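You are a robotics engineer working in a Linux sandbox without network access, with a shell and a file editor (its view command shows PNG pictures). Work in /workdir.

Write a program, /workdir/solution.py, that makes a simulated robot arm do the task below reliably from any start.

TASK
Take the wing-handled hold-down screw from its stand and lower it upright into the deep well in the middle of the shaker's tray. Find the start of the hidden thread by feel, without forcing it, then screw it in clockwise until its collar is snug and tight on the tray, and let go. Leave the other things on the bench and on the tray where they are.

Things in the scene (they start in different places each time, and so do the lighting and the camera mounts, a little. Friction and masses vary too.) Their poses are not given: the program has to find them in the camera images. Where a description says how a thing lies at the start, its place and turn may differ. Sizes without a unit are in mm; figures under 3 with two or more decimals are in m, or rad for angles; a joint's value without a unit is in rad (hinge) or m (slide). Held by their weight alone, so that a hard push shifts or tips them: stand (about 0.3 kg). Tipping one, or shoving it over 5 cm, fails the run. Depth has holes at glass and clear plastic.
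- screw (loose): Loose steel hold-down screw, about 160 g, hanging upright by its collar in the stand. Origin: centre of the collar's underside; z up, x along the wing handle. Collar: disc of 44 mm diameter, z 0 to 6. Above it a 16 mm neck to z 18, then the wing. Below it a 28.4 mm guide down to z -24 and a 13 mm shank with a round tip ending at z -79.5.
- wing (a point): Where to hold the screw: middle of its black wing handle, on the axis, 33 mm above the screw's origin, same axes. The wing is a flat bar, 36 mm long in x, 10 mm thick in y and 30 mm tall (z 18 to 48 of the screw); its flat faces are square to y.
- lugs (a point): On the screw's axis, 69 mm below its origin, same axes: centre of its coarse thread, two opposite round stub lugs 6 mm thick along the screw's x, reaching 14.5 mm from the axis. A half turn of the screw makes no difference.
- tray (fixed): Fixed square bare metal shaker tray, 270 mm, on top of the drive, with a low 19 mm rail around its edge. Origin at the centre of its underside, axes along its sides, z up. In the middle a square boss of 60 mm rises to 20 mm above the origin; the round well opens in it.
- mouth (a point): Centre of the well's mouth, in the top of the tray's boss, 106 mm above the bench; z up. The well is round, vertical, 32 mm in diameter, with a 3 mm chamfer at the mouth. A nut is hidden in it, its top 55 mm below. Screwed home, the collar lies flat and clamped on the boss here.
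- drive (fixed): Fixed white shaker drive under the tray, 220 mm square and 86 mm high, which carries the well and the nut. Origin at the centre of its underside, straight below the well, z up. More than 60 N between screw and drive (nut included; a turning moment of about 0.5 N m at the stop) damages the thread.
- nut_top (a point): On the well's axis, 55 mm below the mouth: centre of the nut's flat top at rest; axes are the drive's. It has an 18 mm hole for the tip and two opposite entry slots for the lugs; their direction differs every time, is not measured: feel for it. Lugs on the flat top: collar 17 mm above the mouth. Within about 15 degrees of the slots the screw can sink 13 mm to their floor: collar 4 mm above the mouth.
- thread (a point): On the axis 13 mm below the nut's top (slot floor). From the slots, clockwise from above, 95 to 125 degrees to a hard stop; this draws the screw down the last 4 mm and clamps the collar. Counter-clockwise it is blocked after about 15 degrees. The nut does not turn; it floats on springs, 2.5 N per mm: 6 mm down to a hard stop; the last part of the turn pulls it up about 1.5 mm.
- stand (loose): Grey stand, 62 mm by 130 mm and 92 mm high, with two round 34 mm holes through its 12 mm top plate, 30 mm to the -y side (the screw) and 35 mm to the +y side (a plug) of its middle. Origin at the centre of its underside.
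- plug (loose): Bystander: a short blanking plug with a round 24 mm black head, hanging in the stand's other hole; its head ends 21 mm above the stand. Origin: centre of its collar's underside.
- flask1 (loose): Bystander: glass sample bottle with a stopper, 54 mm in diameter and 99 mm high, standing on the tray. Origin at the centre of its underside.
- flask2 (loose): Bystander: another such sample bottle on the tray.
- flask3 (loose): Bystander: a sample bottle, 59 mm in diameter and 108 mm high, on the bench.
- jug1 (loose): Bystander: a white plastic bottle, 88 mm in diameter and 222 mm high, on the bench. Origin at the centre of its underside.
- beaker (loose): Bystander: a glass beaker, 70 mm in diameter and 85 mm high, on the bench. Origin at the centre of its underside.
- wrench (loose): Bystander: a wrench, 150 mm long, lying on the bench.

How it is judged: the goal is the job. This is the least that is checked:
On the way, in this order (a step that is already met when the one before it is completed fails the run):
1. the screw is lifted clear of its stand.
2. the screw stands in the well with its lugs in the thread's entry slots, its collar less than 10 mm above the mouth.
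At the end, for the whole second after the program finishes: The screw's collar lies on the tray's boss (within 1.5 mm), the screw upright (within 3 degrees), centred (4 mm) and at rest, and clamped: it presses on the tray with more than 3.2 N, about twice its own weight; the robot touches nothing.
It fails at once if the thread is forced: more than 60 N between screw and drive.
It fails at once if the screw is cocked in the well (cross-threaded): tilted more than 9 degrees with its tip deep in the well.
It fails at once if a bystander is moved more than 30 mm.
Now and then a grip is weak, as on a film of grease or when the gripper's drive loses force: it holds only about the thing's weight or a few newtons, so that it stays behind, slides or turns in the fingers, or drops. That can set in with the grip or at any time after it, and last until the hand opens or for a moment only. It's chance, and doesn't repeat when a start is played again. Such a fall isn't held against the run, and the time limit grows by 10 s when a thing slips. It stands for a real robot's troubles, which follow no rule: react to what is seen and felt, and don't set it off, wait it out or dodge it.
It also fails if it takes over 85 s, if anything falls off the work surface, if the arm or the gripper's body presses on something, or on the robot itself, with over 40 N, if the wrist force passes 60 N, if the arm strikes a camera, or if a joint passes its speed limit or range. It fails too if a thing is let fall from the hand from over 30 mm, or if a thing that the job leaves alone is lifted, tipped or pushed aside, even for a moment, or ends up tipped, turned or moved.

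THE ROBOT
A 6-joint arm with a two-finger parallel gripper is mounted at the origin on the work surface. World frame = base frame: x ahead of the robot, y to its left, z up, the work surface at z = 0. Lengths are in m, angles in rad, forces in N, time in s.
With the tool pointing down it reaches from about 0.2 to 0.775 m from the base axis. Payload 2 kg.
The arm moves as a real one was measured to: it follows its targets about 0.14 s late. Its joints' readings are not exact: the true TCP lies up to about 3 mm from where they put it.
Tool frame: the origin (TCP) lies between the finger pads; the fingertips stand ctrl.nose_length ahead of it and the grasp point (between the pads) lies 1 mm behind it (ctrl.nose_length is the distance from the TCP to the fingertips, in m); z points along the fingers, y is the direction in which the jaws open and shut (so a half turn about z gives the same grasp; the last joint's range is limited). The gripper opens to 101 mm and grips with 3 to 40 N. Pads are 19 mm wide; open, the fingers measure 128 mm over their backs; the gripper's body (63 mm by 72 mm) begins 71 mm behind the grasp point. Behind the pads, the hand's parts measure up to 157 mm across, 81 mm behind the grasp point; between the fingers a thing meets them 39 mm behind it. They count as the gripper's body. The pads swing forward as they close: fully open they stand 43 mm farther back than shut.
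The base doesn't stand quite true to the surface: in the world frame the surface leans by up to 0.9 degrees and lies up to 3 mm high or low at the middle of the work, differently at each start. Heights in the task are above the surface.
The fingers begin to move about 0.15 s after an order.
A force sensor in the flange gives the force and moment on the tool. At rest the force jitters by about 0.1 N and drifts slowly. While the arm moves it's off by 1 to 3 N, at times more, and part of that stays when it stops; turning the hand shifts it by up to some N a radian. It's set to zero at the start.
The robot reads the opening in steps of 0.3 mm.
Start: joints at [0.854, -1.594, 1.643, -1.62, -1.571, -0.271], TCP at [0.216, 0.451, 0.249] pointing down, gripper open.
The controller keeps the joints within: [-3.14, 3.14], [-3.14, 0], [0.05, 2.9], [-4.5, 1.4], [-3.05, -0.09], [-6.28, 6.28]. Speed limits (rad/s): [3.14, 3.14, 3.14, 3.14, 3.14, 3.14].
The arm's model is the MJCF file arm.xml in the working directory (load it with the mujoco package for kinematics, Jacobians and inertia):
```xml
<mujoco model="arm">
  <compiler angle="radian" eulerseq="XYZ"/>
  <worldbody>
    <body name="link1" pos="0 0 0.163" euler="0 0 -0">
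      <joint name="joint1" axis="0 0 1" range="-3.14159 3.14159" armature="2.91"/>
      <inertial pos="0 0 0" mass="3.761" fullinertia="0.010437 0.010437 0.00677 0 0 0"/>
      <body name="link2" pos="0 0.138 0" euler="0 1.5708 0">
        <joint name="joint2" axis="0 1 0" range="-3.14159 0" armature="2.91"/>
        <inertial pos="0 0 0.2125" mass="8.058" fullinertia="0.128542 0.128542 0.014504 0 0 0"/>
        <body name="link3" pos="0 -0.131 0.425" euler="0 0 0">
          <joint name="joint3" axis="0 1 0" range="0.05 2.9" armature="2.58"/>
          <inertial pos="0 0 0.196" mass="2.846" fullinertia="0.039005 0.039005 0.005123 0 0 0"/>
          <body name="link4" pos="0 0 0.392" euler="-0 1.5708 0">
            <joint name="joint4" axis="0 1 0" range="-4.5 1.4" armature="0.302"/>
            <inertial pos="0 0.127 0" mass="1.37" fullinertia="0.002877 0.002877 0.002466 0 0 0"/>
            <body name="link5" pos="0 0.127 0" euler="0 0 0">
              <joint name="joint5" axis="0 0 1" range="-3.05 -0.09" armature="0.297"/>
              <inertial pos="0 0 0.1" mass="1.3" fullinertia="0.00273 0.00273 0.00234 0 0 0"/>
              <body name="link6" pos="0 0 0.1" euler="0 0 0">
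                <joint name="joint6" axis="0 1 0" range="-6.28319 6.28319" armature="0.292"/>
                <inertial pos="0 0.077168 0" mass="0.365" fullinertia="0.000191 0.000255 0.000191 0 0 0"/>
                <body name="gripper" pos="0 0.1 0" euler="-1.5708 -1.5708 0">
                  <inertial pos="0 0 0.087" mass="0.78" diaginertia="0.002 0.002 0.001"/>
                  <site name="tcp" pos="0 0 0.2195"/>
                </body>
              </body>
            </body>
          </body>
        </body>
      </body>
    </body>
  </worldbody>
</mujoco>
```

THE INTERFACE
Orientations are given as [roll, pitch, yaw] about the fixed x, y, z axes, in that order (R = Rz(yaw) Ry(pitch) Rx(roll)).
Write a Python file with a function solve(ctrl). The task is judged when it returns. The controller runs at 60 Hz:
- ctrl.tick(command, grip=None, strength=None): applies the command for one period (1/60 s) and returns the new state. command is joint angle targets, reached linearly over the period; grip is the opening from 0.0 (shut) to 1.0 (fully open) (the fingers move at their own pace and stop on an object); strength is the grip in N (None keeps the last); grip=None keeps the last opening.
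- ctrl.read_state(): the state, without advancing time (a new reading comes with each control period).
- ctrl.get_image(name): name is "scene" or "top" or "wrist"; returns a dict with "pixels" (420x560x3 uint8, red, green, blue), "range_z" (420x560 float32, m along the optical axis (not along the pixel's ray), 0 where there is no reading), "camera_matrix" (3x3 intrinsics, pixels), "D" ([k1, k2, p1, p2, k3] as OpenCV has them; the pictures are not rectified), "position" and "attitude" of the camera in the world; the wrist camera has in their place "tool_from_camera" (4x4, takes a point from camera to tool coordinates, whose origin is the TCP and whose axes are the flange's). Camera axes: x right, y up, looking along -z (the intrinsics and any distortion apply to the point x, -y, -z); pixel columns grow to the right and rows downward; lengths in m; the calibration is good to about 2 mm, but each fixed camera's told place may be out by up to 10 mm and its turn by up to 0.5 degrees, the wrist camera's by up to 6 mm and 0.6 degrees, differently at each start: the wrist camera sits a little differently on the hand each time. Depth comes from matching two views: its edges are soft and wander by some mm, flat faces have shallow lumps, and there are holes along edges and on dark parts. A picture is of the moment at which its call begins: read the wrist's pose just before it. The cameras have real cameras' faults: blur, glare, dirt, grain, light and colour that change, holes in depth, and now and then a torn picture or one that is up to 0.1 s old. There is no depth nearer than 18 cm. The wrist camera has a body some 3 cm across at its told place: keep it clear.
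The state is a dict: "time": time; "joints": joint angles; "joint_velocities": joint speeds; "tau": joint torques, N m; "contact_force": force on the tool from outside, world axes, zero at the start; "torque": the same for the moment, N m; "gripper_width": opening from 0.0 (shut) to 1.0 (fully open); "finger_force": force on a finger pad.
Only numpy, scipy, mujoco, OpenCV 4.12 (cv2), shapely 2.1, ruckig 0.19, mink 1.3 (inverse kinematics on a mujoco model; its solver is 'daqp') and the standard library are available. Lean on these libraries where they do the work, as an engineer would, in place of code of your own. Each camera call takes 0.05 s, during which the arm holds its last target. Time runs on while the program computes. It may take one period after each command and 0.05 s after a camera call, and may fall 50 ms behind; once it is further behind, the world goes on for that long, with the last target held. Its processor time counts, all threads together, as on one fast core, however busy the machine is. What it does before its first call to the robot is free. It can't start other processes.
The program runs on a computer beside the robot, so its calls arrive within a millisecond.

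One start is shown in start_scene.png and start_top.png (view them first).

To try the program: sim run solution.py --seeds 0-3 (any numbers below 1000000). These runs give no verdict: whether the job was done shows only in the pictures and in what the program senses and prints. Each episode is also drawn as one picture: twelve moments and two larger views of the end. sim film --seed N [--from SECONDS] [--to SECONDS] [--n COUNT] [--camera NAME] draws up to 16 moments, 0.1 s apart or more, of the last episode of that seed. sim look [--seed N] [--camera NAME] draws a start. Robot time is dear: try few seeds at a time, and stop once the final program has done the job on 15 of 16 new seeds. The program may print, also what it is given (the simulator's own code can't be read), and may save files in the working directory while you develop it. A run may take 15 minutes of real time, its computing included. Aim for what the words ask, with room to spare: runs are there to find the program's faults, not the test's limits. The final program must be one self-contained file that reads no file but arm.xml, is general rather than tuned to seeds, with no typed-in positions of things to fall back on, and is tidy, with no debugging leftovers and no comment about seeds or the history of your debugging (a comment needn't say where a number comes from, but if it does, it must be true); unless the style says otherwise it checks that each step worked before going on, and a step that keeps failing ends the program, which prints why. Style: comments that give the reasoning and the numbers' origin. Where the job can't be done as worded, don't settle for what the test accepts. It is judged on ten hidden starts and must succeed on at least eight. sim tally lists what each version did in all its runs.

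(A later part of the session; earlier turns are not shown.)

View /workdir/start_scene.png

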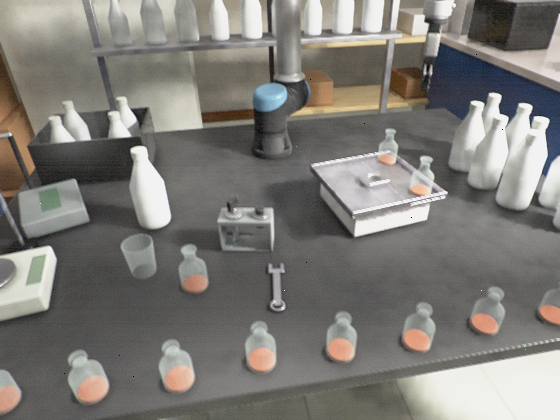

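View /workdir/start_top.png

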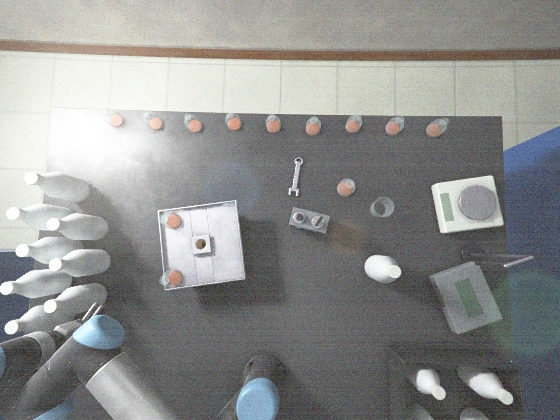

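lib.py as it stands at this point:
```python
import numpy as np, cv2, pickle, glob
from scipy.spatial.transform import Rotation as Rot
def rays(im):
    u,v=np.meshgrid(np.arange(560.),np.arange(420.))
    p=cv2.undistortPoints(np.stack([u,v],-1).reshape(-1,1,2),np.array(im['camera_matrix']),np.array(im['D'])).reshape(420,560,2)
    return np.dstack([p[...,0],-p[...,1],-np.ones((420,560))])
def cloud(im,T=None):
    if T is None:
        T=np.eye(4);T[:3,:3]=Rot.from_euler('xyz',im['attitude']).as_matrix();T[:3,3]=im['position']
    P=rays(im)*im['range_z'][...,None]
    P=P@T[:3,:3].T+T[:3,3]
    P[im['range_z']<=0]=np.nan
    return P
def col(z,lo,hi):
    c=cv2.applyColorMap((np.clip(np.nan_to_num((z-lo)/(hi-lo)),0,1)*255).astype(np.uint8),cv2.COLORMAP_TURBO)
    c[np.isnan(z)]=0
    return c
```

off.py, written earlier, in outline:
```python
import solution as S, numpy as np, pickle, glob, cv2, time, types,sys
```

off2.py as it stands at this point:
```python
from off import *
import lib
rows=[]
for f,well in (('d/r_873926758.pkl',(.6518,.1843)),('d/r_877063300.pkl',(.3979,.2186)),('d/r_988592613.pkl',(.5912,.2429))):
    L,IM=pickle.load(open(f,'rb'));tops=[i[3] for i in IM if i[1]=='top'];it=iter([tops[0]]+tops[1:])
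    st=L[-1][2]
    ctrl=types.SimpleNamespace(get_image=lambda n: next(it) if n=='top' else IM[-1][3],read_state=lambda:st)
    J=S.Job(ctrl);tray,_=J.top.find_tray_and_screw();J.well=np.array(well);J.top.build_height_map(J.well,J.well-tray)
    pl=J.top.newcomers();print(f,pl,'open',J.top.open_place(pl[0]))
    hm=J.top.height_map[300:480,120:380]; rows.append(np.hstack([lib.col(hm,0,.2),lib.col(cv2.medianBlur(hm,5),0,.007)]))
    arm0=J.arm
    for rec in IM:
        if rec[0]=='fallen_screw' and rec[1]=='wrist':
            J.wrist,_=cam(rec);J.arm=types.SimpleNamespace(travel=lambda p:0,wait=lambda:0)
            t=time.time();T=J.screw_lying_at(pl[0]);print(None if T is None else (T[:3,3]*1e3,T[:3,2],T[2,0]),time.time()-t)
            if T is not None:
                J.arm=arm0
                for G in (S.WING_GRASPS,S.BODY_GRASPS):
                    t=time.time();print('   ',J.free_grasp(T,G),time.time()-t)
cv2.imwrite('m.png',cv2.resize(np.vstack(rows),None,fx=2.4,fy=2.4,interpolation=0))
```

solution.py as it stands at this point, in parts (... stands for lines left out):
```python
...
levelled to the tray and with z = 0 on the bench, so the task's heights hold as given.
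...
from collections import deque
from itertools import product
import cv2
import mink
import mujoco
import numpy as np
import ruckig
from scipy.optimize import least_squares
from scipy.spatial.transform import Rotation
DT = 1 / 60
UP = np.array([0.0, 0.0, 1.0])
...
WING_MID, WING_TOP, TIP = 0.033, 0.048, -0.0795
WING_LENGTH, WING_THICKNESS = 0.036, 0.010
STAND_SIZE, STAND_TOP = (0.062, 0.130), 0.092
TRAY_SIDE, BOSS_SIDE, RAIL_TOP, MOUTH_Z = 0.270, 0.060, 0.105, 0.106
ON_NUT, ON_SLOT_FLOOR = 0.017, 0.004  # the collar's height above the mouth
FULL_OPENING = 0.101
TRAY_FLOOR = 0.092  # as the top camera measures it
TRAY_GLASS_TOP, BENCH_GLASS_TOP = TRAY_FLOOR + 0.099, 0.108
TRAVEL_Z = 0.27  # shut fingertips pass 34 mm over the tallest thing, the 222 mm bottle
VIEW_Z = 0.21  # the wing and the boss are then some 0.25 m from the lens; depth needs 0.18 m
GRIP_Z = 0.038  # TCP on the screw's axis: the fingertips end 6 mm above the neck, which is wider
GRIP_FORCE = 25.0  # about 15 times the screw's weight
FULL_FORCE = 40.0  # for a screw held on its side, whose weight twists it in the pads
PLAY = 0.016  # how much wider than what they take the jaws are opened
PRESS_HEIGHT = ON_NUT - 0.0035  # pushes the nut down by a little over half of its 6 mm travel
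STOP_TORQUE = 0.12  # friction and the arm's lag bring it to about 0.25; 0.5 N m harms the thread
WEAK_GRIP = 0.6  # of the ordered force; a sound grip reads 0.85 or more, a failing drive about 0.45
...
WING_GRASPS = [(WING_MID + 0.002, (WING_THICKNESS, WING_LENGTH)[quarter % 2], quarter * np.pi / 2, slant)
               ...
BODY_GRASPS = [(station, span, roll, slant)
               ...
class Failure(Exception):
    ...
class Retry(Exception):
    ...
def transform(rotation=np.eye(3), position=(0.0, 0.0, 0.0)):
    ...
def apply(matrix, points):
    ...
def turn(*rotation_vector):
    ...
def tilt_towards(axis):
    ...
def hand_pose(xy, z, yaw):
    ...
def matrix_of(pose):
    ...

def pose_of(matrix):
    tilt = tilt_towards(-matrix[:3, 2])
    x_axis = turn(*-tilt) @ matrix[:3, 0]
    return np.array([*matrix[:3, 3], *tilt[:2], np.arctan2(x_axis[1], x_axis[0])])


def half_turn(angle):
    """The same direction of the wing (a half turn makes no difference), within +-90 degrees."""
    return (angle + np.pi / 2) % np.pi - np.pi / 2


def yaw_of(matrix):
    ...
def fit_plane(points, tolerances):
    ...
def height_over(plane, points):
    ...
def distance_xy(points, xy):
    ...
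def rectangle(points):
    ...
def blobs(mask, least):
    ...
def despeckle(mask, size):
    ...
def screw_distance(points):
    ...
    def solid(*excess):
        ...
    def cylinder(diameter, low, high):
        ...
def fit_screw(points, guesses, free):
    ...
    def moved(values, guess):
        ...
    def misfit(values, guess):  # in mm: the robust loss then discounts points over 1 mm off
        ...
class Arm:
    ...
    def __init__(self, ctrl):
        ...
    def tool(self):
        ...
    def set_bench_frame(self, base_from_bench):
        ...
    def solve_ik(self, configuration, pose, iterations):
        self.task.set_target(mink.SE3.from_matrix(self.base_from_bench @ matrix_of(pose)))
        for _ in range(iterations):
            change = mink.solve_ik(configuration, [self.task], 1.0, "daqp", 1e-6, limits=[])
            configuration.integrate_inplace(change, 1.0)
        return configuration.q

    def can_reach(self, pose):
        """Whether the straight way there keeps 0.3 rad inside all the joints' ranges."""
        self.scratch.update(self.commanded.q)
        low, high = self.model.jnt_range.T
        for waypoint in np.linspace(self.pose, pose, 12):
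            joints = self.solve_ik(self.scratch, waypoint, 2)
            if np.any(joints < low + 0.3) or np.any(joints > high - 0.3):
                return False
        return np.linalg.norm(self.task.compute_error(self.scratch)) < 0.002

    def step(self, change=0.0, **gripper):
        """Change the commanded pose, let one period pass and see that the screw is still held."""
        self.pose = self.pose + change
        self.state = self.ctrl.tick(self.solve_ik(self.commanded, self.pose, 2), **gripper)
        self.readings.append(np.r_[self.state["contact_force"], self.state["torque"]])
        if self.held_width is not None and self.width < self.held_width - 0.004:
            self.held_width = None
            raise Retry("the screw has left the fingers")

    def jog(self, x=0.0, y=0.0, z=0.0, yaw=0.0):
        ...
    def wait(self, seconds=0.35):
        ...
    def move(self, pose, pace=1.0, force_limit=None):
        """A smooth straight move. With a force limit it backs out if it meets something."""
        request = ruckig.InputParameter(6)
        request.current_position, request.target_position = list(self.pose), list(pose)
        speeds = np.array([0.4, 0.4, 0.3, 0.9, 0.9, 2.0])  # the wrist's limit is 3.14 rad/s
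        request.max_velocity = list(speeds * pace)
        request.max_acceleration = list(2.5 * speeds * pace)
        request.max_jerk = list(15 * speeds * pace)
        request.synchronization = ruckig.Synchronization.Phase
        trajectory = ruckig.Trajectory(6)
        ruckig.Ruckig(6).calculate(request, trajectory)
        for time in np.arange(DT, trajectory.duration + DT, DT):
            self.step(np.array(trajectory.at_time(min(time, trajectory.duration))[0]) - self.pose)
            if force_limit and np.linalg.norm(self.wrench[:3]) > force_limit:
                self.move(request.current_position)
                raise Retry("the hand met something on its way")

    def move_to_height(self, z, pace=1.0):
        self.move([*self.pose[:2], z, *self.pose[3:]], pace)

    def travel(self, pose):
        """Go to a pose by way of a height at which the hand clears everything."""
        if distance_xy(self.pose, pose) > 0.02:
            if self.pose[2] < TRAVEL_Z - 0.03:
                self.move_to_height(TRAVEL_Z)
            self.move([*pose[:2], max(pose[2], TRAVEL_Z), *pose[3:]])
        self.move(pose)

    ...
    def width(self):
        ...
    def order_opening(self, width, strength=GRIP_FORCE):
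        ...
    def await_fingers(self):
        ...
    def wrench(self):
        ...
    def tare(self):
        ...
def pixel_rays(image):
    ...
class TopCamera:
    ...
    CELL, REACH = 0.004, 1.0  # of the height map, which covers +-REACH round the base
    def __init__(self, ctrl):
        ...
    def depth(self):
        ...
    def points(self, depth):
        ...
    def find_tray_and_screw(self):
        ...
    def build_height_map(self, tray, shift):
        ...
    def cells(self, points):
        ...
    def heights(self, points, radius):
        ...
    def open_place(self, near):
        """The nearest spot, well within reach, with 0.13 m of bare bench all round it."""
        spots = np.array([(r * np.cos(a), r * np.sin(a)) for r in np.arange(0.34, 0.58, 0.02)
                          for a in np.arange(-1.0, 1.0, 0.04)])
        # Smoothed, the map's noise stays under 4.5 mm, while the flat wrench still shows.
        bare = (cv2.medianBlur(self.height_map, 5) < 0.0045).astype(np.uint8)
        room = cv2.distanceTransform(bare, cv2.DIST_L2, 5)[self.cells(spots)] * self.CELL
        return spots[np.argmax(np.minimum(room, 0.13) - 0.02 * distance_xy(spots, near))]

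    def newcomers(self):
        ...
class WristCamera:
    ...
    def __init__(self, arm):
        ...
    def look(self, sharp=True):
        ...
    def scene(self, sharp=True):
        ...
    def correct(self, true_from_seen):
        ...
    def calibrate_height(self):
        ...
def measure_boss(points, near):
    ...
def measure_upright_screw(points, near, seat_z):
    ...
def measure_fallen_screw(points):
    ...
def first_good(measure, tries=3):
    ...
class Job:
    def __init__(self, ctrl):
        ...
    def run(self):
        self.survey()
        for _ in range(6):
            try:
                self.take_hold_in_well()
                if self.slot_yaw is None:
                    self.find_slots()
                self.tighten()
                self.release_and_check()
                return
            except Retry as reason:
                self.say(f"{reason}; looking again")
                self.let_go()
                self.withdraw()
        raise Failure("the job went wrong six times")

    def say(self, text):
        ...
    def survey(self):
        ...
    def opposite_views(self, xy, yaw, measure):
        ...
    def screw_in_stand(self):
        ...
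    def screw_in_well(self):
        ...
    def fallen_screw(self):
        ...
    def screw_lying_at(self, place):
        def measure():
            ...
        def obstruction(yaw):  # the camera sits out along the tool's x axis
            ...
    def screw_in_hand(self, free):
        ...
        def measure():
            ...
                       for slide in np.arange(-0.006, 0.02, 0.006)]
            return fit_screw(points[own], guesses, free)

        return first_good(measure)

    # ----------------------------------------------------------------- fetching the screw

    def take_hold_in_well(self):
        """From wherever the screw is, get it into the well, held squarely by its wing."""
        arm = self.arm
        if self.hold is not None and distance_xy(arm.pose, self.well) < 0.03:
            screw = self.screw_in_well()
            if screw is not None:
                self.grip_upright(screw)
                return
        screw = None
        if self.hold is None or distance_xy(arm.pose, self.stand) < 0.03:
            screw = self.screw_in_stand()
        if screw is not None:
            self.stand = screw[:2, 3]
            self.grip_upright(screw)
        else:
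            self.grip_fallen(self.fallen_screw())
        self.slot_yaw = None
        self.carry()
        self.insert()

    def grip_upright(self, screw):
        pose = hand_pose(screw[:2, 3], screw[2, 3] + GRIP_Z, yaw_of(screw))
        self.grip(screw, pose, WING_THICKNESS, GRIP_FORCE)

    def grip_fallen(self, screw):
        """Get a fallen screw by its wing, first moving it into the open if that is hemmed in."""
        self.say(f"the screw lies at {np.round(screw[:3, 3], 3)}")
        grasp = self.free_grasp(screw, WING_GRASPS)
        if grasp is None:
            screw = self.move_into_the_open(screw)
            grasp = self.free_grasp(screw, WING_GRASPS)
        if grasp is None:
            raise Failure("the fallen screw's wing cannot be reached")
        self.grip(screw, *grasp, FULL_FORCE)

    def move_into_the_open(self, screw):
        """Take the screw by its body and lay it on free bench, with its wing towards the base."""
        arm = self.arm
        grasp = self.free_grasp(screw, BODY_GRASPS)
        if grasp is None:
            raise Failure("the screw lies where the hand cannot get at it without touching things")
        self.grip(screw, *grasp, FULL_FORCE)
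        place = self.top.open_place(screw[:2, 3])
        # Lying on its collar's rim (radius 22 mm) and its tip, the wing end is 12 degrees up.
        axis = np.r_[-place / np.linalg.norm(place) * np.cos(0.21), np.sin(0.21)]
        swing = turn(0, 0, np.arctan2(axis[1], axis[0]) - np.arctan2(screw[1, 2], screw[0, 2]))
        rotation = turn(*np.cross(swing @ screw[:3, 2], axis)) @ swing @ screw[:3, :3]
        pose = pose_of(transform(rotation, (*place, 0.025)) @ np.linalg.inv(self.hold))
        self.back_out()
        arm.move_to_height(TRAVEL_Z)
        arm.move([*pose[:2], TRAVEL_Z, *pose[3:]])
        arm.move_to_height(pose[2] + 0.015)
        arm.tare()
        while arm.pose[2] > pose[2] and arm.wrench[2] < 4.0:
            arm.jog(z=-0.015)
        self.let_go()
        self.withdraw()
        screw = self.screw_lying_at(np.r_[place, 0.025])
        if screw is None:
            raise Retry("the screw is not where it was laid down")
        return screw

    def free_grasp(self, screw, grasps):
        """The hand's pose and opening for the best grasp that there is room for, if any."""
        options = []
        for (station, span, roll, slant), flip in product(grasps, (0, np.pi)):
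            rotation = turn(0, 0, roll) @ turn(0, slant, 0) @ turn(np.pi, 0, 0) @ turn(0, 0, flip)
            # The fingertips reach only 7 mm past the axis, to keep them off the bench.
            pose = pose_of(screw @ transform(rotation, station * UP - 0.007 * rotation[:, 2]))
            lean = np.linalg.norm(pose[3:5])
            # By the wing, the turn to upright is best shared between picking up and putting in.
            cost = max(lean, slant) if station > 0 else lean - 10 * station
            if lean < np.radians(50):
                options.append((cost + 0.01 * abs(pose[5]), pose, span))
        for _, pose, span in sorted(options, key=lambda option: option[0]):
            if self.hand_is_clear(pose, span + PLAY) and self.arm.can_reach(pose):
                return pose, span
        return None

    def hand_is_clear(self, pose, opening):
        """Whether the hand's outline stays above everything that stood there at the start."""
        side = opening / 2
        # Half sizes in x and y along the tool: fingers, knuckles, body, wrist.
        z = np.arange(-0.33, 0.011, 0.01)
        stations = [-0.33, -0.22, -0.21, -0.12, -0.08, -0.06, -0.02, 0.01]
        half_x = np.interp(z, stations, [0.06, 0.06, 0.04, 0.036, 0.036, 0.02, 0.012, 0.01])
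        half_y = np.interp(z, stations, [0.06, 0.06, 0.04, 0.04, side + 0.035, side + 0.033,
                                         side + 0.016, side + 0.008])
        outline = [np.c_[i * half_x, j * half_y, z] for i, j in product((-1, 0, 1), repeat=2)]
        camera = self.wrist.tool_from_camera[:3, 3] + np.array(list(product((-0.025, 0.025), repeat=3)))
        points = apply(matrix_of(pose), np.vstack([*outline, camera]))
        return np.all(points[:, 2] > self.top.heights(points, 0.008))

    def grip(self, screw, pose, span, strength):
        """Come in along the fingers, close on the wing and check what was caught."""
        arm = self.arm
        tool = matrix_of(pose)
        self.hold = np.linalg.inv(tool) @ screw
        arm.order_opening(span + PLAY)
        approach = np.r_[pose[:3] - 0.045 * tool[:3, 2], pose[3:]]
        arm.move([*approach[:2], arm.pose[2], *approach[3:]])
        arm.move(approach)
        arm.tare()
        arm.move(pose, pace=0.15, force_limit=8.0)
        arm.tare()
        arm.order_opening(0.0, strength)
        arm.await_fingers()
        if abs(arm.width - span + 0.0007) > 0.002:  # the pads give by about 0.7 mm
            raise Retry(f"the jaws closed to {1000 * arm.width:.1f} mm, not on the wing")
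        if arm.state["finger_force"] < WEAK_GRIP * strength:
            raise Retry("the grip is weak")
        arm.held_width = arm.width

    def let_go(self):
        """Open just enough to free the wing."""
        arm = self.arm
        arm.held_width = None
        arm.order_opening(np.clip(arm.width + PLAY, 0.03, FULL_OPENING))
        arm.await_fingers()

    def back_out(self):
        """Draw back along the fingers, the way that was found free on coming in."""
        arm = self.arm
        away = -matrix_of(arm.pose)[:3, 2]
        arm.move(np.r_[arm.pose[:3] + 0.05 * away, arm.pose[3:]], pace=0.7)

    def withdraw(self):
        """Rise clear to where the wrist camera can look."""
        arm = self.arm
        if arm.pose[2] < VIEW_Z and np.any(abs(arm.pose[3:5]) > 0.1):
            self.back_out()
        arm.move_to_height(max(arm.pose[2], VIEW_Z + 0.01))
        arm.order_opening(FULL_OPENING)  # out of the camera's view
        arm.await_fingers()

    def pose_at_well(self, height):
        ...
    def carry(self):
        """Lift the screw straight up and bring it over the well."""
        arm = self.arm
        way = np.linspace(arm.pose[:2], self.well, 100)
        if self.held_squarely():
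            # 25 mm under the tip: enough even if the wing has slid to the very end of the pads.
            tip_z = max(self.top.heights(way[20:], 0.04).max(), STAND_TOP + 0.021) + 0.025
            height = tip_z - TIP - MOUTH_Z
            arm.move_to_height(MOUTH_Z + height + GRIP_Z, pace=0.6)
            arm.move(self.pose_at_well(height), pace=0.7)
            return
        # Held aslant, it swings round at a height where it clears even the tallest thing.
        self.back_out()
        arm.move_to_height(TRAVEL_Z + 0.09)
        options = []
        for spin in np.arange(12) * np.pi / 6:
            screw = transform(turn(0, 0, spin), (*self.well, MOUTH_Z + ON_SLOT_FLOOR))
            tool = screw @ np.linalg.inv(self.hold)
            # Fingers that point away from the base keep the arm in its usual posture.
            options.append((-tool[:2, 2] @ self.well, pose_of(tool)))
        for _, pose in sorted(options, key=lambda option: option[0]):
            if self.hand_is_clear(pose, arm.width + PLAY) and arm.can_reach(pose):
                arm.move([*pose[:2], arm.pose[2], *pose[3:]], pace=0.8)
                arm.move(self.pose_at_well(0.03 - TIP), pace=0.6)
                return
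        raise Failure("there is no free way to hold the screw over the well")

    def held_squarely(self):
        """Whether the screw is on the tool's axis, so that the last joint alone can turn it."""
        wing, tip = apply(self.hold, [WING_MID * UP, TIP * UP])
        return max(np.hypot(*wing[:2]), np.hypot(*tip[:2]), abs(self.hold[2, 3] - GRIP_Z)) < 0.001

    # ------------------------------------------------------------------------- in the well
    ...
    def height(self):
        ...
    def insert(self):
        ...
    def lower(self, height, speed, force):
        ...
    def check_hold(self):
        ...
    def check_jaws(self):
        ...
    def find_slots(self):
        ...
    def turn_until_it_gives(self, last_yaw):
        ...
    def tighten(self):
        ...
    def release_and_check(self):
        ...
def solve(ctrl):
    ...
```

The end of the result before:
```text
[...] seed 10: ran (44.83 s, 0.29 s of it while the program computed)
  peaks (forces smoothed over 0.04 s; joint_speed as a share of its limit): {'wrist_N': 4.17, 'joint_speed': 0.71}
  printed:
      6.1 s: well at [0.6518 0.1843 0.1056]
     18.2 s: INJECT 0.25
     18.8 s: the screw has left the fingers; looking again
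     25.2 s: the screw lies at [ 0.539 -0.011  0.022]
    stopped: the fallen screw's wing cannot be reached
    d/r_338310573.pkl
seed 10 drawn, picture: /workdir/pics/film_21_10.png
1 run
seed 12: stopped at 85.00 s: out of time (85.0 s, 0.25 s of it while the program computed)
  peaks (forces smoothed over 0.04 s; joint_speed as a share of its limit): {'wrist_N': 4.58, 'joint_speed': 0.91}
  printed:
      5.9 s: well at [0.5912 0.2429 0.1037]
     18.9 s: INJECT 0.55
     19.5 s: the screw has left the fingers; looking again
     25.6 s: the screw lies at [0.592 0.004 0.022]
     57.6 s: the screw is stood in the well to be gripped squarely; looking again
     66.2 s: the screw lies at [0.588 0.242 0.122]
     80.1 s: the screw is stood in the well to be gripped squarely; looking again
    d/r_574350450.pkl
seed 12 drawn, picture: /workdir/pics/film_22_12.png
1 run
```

```bash
cd /workdir; cat > tl.py <<'E'
import pickle,sys
L,IM=pickle.load(open(sys.argv[1],'rb'))
print(' '.join(f"{l[0]}@{l[2]['time']:.1f}" for k,l in enumerate(L) if k==0 or L[k-1][0]!=l[0]))
E
python3 tl.py d/r_574350450.pkl; python3 tl.py d/r_338310573.pkl; sim film --seed 12 --from 26 --to 62 --n 16; python3 -c "
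from lib import *
import solution as S
A=[];B=[]
for f,sl in (('d/r_338310573.pkl',slice(-1,None)),('d/r_574350450.pkl',slice(15,None))):
    L,IM=pickle.load(open(f,'rb'))
    for i in IM[sl]:
        if i[1]=='wrist': print(i[0],i[2]['time'],np.round(S.pose_of(i[4][0]),3)); A.append(cv2.resize(i[3]['pixels'][...,::-1],None,fx=.7,fy=.7))
A+=[A[0]*0]*4
cv2.imwrite('m.png',np.vstack([np.hstack(A[k:k+4]) for k in range(0,len(A)-4,4)]))"
```

View /workdir/m.png

```text
survey@0.3 opposite_views@2.3 grip@12.1 carry@16.5 let_go@19.5 withdraw@20.0 fallen_screw@20.9 screw_lying_at@23.5 grip@25.7 back_out@31.3 move_into_the_open@32.1 let_go@37.4 back_out@37.8 withdraw@38.6 screw_lying_at@40.5 grip@42.5 back_out@47.6 carry@48.4 insert@53.3 lower@55.0 insert@57.2 let_go@57.6 back_out@58.0 withdraw@58.7 fallen_screw@60.1 screw_lying_at@64.3 grip@66.3 back_out@71.9 carry@72.7 insert@75.8 lower@77.5 insert@79.8 let_go@80.1 withdraw@80.5 screw_in_well@82.1 grip@82.5
survey@0.3 opposite_views@2.4 grip@12.2 carry@16.3 let_go@18.8 withdraw@19.4 fallen_screw@20.3 screw_lying_at@23.1 grip@25.3 back_out@30.7 move_into_the_open@31.5 let_go@37.0 back_out@37.4 withdraw@38.2 screw_lying_at@40.1
picture: /workdir/pics/part_0_12.png
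screw_lying_at 43.2833 [0.36 0.   0.27 0.   0.   0.  ]
screw_lying_at 25.5667 [ 0.59  -0.009  0.27  -0.     0.     3.141]
screw_lying_at 42.3667 [ 0.48  -0.019  0.27  -0.     0.    -0.   ]
screw_in_hand 53.6167 [ 0.586  0.24   0.254  0.48  -0.831 -2.618]
screw_lying_at 66.2 [ 0.583  0.234  0.27   0.    -0.     3.141]
screw_in_hand 76.1667 [ 0.591  0.243  0.257 -0.     0.     0.   ]
screw_in_well 82.45 [ 0.591  0.243  0.22  -0.     0.    -0.   ]
```

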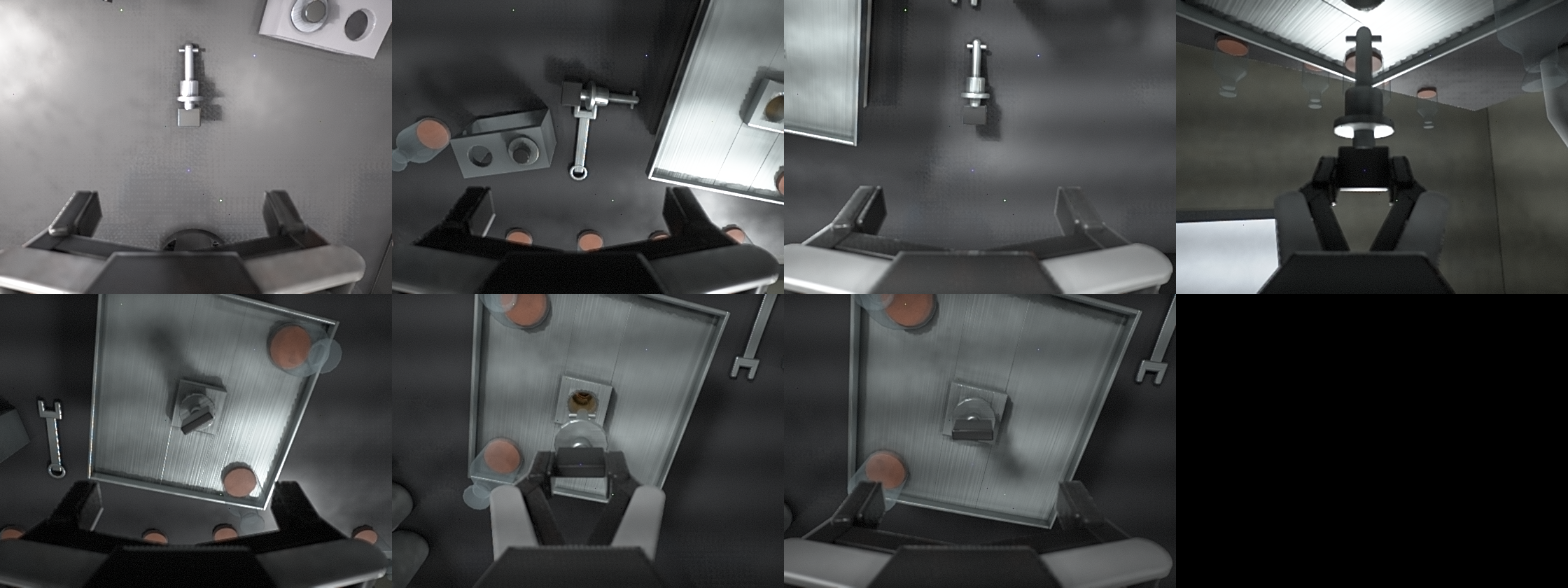

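```bash
cd /workdir; python3 -c "
import pickle,numpy as np
L,IM=pickle.load(open('d/r_574350450.pkl','rb'))
v=np.array([l[2]['joint_velocities'] for l in L]);k=abs(v).max(1).argmax();print(L[k][0],L[k][2]['time'],v[k].round(2),L[k][1].round(2))"
python3 - <<'E'
s=open('solution.py').read()
a=s.index('    def take_hold_in_well');b=s.index('    def grip_upright')
s=s[:a]+'''    def take_hold_in_well(self, last_seen):
        """From wherever the screw is, get it into the well, held squarely by its wing."""
        fallen = None
        if distance_xy(last_seen, self.well) < 0.03:
            if self.grip_in_well():
                return
        elif distance_xy(last_seen, self.stand) < 0.03:
            screw = self.screw_in_stand()
            if screw is not None:
                ...
'''+s[b:]
s=s[:a]+'''    def take_hold_in_well(self, last_seen):
        """From wherever the screw is, get it into the well, held squarely by its wing."""
        if distance_xy(last_seen, self.well) < 0.03 and self.grip_in_well():
            return
        if not (distance_xy(last_seen, self.stand) < 0.03 and self.grip_in_stand()):
            screw = self.fallen_screw()
            if distance_xy(screw[:3, 3], self.well) < 0.01 and self.grip_in_well():
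                return
            self.grip_fallen(screw)
        self.slot_yaw = None
        self.carry()
        self.insert()

    def grip_in_well(self):
        screw = self.screw_in_well()
        if screw is not None:
            self.grip_upright(screw)
        return screw is not None

    def grip_in_stand(self):
        screw = self.screw_in_stand()
        if screw is not None:
            self.grip_upright(screw)
        return screw is not None

'''+s[s.index('    def grip_upright'):]
s=s.replace('''        self.survey()
        for _ in range(6):
            try:
                self.take_hold_in_well()''','''        self.survey()
        last_seen = self.stand
        for _ in range(6):
            try:
                self.take_hold_in_well(last_seen)''')
s=s.replace('''                self.let_go()
                self.withdraw()
        raise''','''                last_seen = self.arm.pose[:2]
                self.let_go()
                self.withdraw()
        raise''')
a=s.index('        self.grip(screw, *grasp, FULL_FORCE)\n        place');b=s.index('        self.back_out()\n        arm.move_to_height(TRAVEL_Z)\n')
s=s[:a]+'''        self.grip(screw, *grasp, FULL_FORCE)
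        place = self.top.open_place(screw[:2, 3])
        self.back_out()
        arm.move_to_height(TRAVEL_Z)
        for heading in np.arctan2(place[1], place[0]) + np.radians([180, 135, -135, 90, -90, 0]):
            # Lying on its collar's rim (radius 22 mm) and its tip, the wing end is 12 degrees up.
            axis = turn(0, 0, heading) @ turn(0, np.radians(78), 0) @ UP
            swung = turn(0, 0, heading - np.arctan2(screw[1, 2], screw[0, 2])) @ screw[:3, :3]
            laid = transform(turn(*np.cross(swung[:, 2], axis)) @ swung, (*place, 0.022))
            pose = pose_of(laid @ np.linalg.inv(self.hold))
            # It will roll until its lugs lie level.
            settled = transform(turn(0, 0, heading) @ turn(0, np.radians(78), 0)
                                @ turn(0, 0, np.pi / 2), laid[:3, 3])
            if arm.can_reach(pose) and self.free_grasp(settled, WING_GRASPS):
                break
        else:
            raise Failure("there is no free place to lay the screw down")
'''+s[b+len('        self.back_out()\n        arm.move_to_height(TRAVEL_Z)\n'):]
s=s.replace("lay it on free bench, with its wing towards the base.","lay it on free bench, where its wing can be reached.")
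s=s.replace("arm.move_to_height(pose[2] + 0.015)","arm.move_to_height(pose[2] + 0.010)")
s=s.replace("np.arange(0.34, 0.58, 0.02)","np.arange(0.38, 0.58, 0.02)")
s=s.replace('''        speeds = np.array([0.4, 0.4, 0.3, 0.9, 0.9, 2.0])  # the wrist's limit is 3.14 rad/s
''','''        speeds = np.array([0.4, 0.4, 0.3, 0.9, 0.9, 2.0])  # the joints' limit is 3.14 rad/s
        if distance_xy(self.pose, pose) > 0.02 or np.any(abs(self.pose - pose)[3:5] > 0.1):
            speeds[5] = 1.5  # the last joint must also undo the turning of the others
''')
open('solution.py','w').write(s)
E
(cat solution.py; echo "FR=[.25]"; cat drop.txt tap.txt) > dev.py; sim run dev.py --seeds 10;  (cat solution.py; echo "FR=[.75]"; cat drop.txt tap.txt) > dev.py; sim run dev.py --seeds 13-14
```

```text
screw_lying_at 24.2833 [-1.14 -0.07  0.01  0.06  0.   -2.85] [ 0.29 -1.71  1.74 -1.6  -1.58 -1.71]
seed 10: ran (46.28 s, 0.33 s of it while the program computed)
  peaks (forces smoothed over 0.04 s; joint_speed as a share of its limit): {'wrist_N': 4.17, 'joint_speed': 0.63}
  printed:
      6.1 s: well at [0.6518 0.1843 0.1056]
     18.2 s: INJECT 0.25
     18.8 s: the screw has left the fingers; looking again
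     25.2 s: the screw lies at [ 0.539 -0.011  0.022]
    stopped: the fallen screw's wing cannot be reached
    d/r_600261467.pkl
seed 10 drawn, picture: /workdir/pics/film_23_10.png
1 run
seed 13: ran (37.78 s, 0.13 s of it while the program computed)
  peaks (forces smoothed over 0.04 s; joint_speed as a share of its limit): {'wrist_N': 33.89, 'joint_speed': 1.21}
  printed:
      5.8 s: well at [0.5145 0.1806 0.1066]
     18.3 s: INJECT 0.75
     18.9 s: the screw has left the fingers; looking again
     30.6 s: the screw lies at [0.568 0.064 0.114]
    stopped: there is no free way to hold the screw over the well
    d/r_224979737.pkl
seed 14: stopped at 48.02 s: joint 5 passed its speed limit (48.02 s, 0.12 s of it while the program computed)
  peaks (forces smoothed over 0.04 s; joint_speed as a share of its limit): {'wrist_N': 39.11, 'joint_speed': 1.11}
  printed:
      6.0 s: well at [0.5009 0.0184 0.1029]
     16.6 s: the screw has left the fingers; looking again
     30.1 s: INJECT 0.75
     30.7 s: the screw has left the fingers; looking again
     41.3 s: the screw lies at [ 0.575 -0.077  0.114]
    d/r_851372459.pkl
seed 13 drawn, picture: /workdir/pics/film_25_13.png
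seed 14 drawn, picture: /workdir/pics/film_25_14.png
2 run
```

```bash
cd /workdir; cat > pk.py <<'E'
import pickle,sys,numpy as np, solution as S
np.set_printoptions(precision=3,suppress=True,linewidth=170)
for f in sys.argv[1:]:
    L,IM=pickle.load(open(f,'rb'))
    print(f,' '.join(f"{l[0]}@{l[2]['time']:.1f}" for k,l in enumerate(L) if k==0 or L[k-1][0]!=l[0]))
    v=np.array([l[2]['joint_velocities'] for l in L]);k=abs(v).max(1).argmax();print(' v',L[k][0],L[k][2]['time'],v[k],L[k][1])
    F=np.array([l[2]['contact_force'] for l in L]);k=np.linalg.norm(F,axis=1).argmax();print(' F',L[k][0],L[k][2]['time'],F[k],L[k][1],L[k][2]['gripper_width']*101)
E
python3 pk.py d/r_600261467.pkl d/r_224979737.pkl d/r_851372459.pkl; sim film --seed 13 --from 30 --to 38 --n 12;sim film --seed 14 --from 41 --to 48 --n 12; python3 plot.py d/r_851372459.pkl 14 99 p0.png
```

View /workdir/p0.png

```text
d/r_600261467.pkl survey@0.3 opposite_views@2.4 grip@12.2 carry@16.3 let_go@18.8 withdraw@19.4 fallen_screw@20.3 screw_lying_at@23.1 grip@25.4 back_out@30.9 move_into_the_open@31.7 let_go@38.4 back_out@38.9 withdraw@39.6 screw_lying_at@41.5
 v opposite_views 4.7667 [-0.001  0.001 -0.001 -0.001  0.    -1.987] [ 0.083 -1.135  1.184 -1.619 -1.571 -1.717]
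 F grip 30.8 [-1.62  -1.014  7.991] [-0.444 -1.4    2.099 -2.336 -1.34  -1.733] 26.18485119047619
d/r_224979737.pkl survey@0.3 opposite_views@2.1 grip@11.7 carry@15.9 let_go@18.9 withdraw@19.4 screw_in_well@20.3 fallen_screw@23.9 screw_lying_at@27.9 grip@30.7 back_out@35.5 carry@36.3
 v carry 37.1583 [ 0.022  1.931 -2.72   3.366 -0.007 -0.006] [-0.218 -0.38  -0.57  -0.141 -1.492  0.752]
 F carry 37.425 [ 34.581  -7.501 -50.769] [-0.218 -0.877  0.416 -0.631 -1.492  0.752] 34.35001984126984
d/r_851372459.pkl survey@0.3 opposite_views@2.4 grip@11.8 carry@16.0 let_go@16.6 withdraw@17.1 opposite_views@18.7 grip@23.6 carry@27.9 let_go@30.7 withdraw@31.2 screw_in_well@32.1 fallen_screw@35.1 screw_lying_at@39.0 grip@41.5 back_out@46.2 carry@47.0
 v carry 47.8333 [ 0.021  1.442 -0.946  3.423 -0.011 -0.   ] [-0.49  -1.009  0.796 -0.801 -1.403  0.072]
 F carry 47.9833 [ 30.281  42.496 -19.987] [ 2.035 -1.523 -5.099 -6.529 -3.702  6.277] 34.35001984126984
picture: /workdir/pics/part_1_13.png
picture: /workdir/pics/part_2_14.png
```

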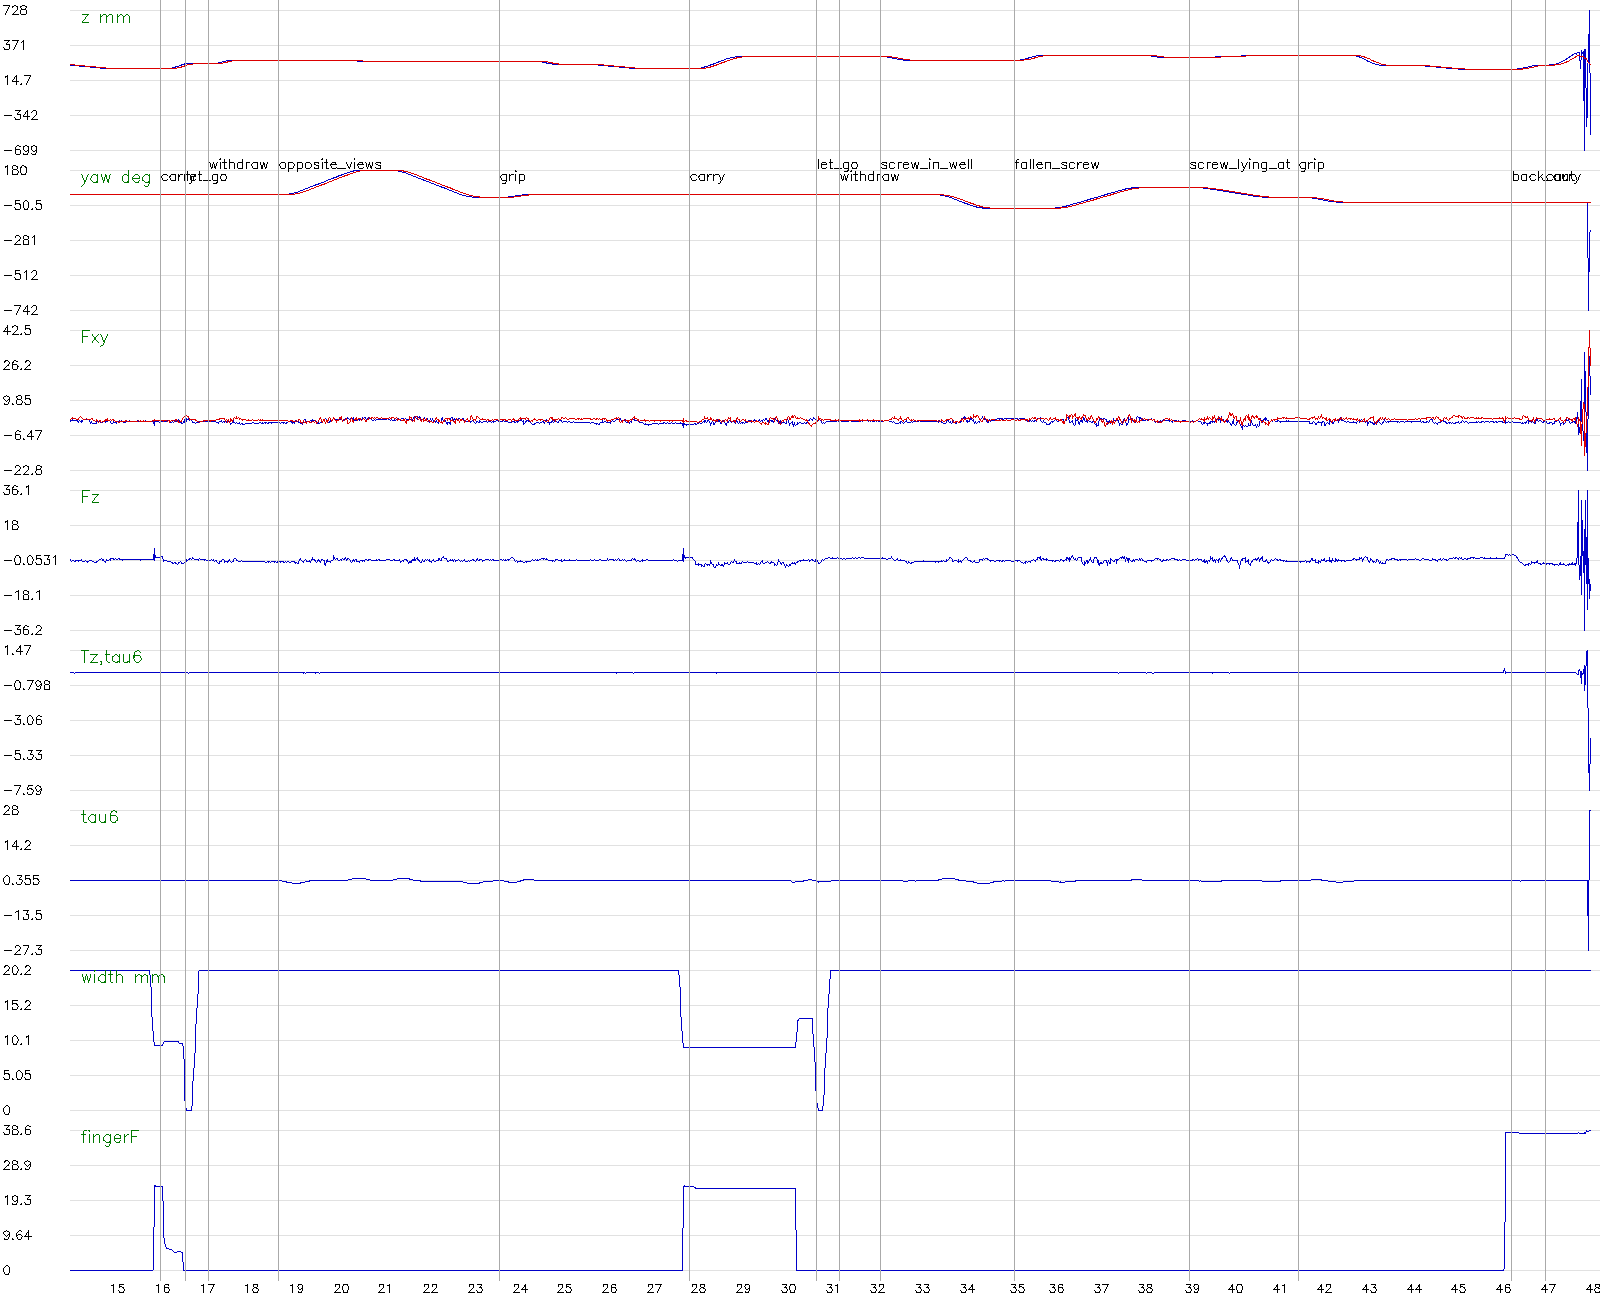

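```bash
cd /workdir; python3 - <<'E'
s=open('solution.py').read()
def rep(a,b,new):
    global s
    i=s.index(a);j=s.index(b,i);s=s[:i]+new+s[j:]
rep('    def can_reach','    def step','''    def can_follow(self, route):
        """Whether straight moves through these poses keep 0.3 rad inside all the joints' ranges.

        That also keeps the elbow away from full stretch, where the joints would race.
        """
        self.scratch.update(self.commanded.q)
        low, high = self.model.jnt_range.T
        for pose in along([self.pose, *route]):
            joints = self.solve_ik(self.scratch, pose, 2)
            if (np.any(joints < low + 0.3) or np.any(joints > high - 0.3)
                    or np.linalg.norm(self.task.compute_error(self.scratch)) > 0.01):
                return False
        return True

''')
s=s.replace('''        self.state = self.ctrl.tick(self.solve_ik(self.commanded, self.pose, 2), **gripper)
''','''        before = self.commanded.q
        joints = self.solve_ik(self.commanded, self.pose, 2)
        if np.abs(joints - before).max() > 2.9 * DT:  # the limit is 3.14 rad/s
            raise Failure("a move leads out of the arm's reach")
        self.state = self.ctrl.tick(joints, **gripper)
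''')
s=s.replace('''def half_turn(''','''def upright(pose, z):
    """The pose over or under this one with the hand pointing straight down."""
    return hand_pose(pose, z, pose[5])


def backed_off(pose):
    """45 mm back along the fingers: their tips are then well clear of what they were to hold."""
    return np.r_[pose[:3] - 0.045 * matrix_of(pose)[:3, 2], pose[3:]]


def along(route):
    """Poses spread along the straight moves through a list of poses."""
    return np.vstack([np.linspace(start, end, 9)[1:] for start, end in zip(route, route[1:])])


def half_turn(''',1)
s=s.replace('''    def move_to_height(''','''    def follow(self, route, pace=1.0):
        for pose in route:
            self.move(pose, pace)

    def rise(self, z):
        """Go up and point straight down; a leaning hand first draws back the way it came in."""
        if self.pose[2] < z and np.linalg.norm(self.pose[3:5]) > 0.1:
            self.move(backed_off(self.pose), pace=0.7)
        self.move(upright(self.pose, max(z, self.pose[2])))

    def move_to_height(''',1)
s=s.replace('''                self.move_to_height(TRAVEL_Z)
            self.move([*pose[:2], max(pose[2], TRAVEL_Z), *pose[3:]])''','''                self.rise(TRAVEL_Z)
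            self.move(upright(pose, TRAVEL_Z))''')
rep('        self.back_out()\n        arm.move_to_height(TRAVEL_Z)\n','        for heading','        arm.rise(TRAVEL_Z)\n')
s=s.replace('''            if arm.can_reach(pose) and self.free_grasp(settled, WING_GRASPS):''','''            route = [upright(pose, TRAVEL_Z), pose + [0, 0, 0.010, 0, 0, 0]]
            if arm.can_follow(route) and self.free_grasp(settled, WING_GRASPS):''')
s=s.replace('''        arm.move([*pose[:2], TRAVEL_Z, *pose[3:]])
        arm.move_to_height(pose[2] + 0.010)
''','''        arm.follow(route)
''')
s=s.replace('''            if self.hand_is_clear(pose, span + PLAY) and self.arm.can_reach(pose):
''','''            route = [upright(backed_off(pose), TRAVEL_Z), backed_off(pose), pose]
            if self.is_clear(route, span + PLAY) and self.arm.can_follow(route):
''')
rep('    def hand_is_clear','        side = opening','''    def is_clear(self, route, opening, extra=np.empty((0, 3))):
        """Whether the hand's outline, and any extra points, pass over all that was mapped."""
''')
s=s.replace('''        points = apply(matrix_of(pose), np.vstack([*outline, camera]))
''','''        outline = np.vstack([*outline, camera, extra])
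        points = np.vstack([apply(matrix_of(pose), outline) for pose in along(route)])
''')
rep('        tool = matrix_of(pose)\n        self.hold','        arm.tare()','''        self.hold = np.linalg.inv(matrix_of(pose)) @ screw
        arm.order_opening(span + PLAY)
        arm.follow([upright(backed_off(pose), arm.pose[2]), backed_off(pose)])
''')
rep('    def back_out','        arm.order_opening(FULL_OPENING)  # out','''    def withdraw(self):
        """Rise clear to where the wrist camera can look."""
        arm = self.arm
        arm.rise(VIEW_Z + 0.01)
''')
rep('        # Held aslant','    def held_squarely','''        # Held aslant, the screw is swung upright on the way; any turn about its own axis will do.
        arm.rise(TRAVEL_Z)
        options = []
        for spin, swing_z in product(np.arange(12) * np.pi / 6, TRAVEL_Z + np.array([0, 0.04, 0.08])):
            screw = transform(turn(0, 0, spin), (*self.well, MOUTH_Z + ON_NUT))
            tool = screw @ np.linalg.inv(self.hold)
            # Fingers that point away from the base keep the arm in its usual posture.
            options.append((swing_z - tool[:2, 2] @ self.well, swing_z, pose_of(tool)))
        # Lower than the tip and wider than the collar, by a margin.
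        sweep = apply(self.hold, list(product((-0.025, 0.025), (-0.025, 0.025), (0, TIP - 0.015))))
        for _, swing_z, inside in sorted(options, key=lambda option: option[0]):
            over = inside + [0, 0, 0.025 - TIP - ON_NUT, 0, 0, 0]
            route = [upright(arm.pose, swing_z), np.r_[over[:2], swing_z, over[3:]], over]
            if (self.is_clear(route, arm.width, sweep) and self.is_clear([over, inside], arm.width + PLAY)
                    and arm.can_follow([*route, inside])):
                arm.follow(route, pace=0.9)
                return
        raise Failure("there is no free way to bring the screw over the well")

''')
open('solution.py','w').write(s)
E
cat > off4.py <<'E'
from off import *
f,well=sys.argv[1],eval(sys.argv[2])
L,IM=pickle.load(open(f,'rb'));tops=[i[3] for i in IM if i[1]=='top'];it=iter(tops)
rec=[r for r in IM if r[0]=='screw_lying_at'][-1];st=rec[2]
ctrl=types.SimpleNamespace(get_image=lambda n: next(it) if n=='top' else IM[-1][3],read_state=lambda:st)
J=S.Job(ctrl);tray,_=J.top.find_tray_and_screw();J.well=np.array(well);J.top.build_height_map(J.well,J.well-tray)
arm0=J.arm;J.wrist,_=cam(rec);J.arm=types.SimpleNamespace(travel=lambda p:0,wait=lambda:0)
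T=J.screw_lying_at(np.r_[rec[4][0][:2,3],.025]);print(T);J.arm=arm0
c=J.is_clear;r=arm0.can_follow
def cc(route,o,*a):
    x=c(route,o,*a);print(route[-1],o,x,r(route),arm0.scratch.q);return x
J.is_clear=cc
print(J.free_grasp(T,S.WING_GRASPS))
E
python3 off4.py d/r_600261467.pkl "(.6518,.1843)"
```

```text
[[ 0.75  0.05 -0.66  0.38]
 [-0.65  0.24 -0.72  0.02]
 [ 0.12  0.97  0.21  0.02]
 [ 0.    0.    0.    1.  ]]
[ 0.35 -0.01  0.03  0.36 -0.46  0.89] 0.052 True False [-1.2  -2.25  2.6  -1.73 -1.02 -2.14]
[ 0.35 -0.01  0.03  0.36 -0.46 -2.25] 0.052 True False [-1.2  -2.25  2.6  -1.73 -1.02  1.  ]
[ 0.35 -0.01  0.03  0.57 -0.62  0.91] 0.052 True False [-1.47 -2.08  2.62 -1.52 -0.94 -2.58]
[ 0.35 -0.01  0.03  0.57 -0.62 -2.24] 0.052 True False [-1.47 -2.08  2.62 -1.52 -0.94  0.56]
[ 0.35 -0.01  0.04  0.23 -0.35  0.88] 0.052 True False [-0.91 -2.18  2.6  -2.04 -1.16 -1.78]
[ 0.35 -0.01  0.04  0.23 -0.35 -2.26] 0.052 True False [-0.91 -2.18  2.6  -2.04 -1.16  1.36]
None
```

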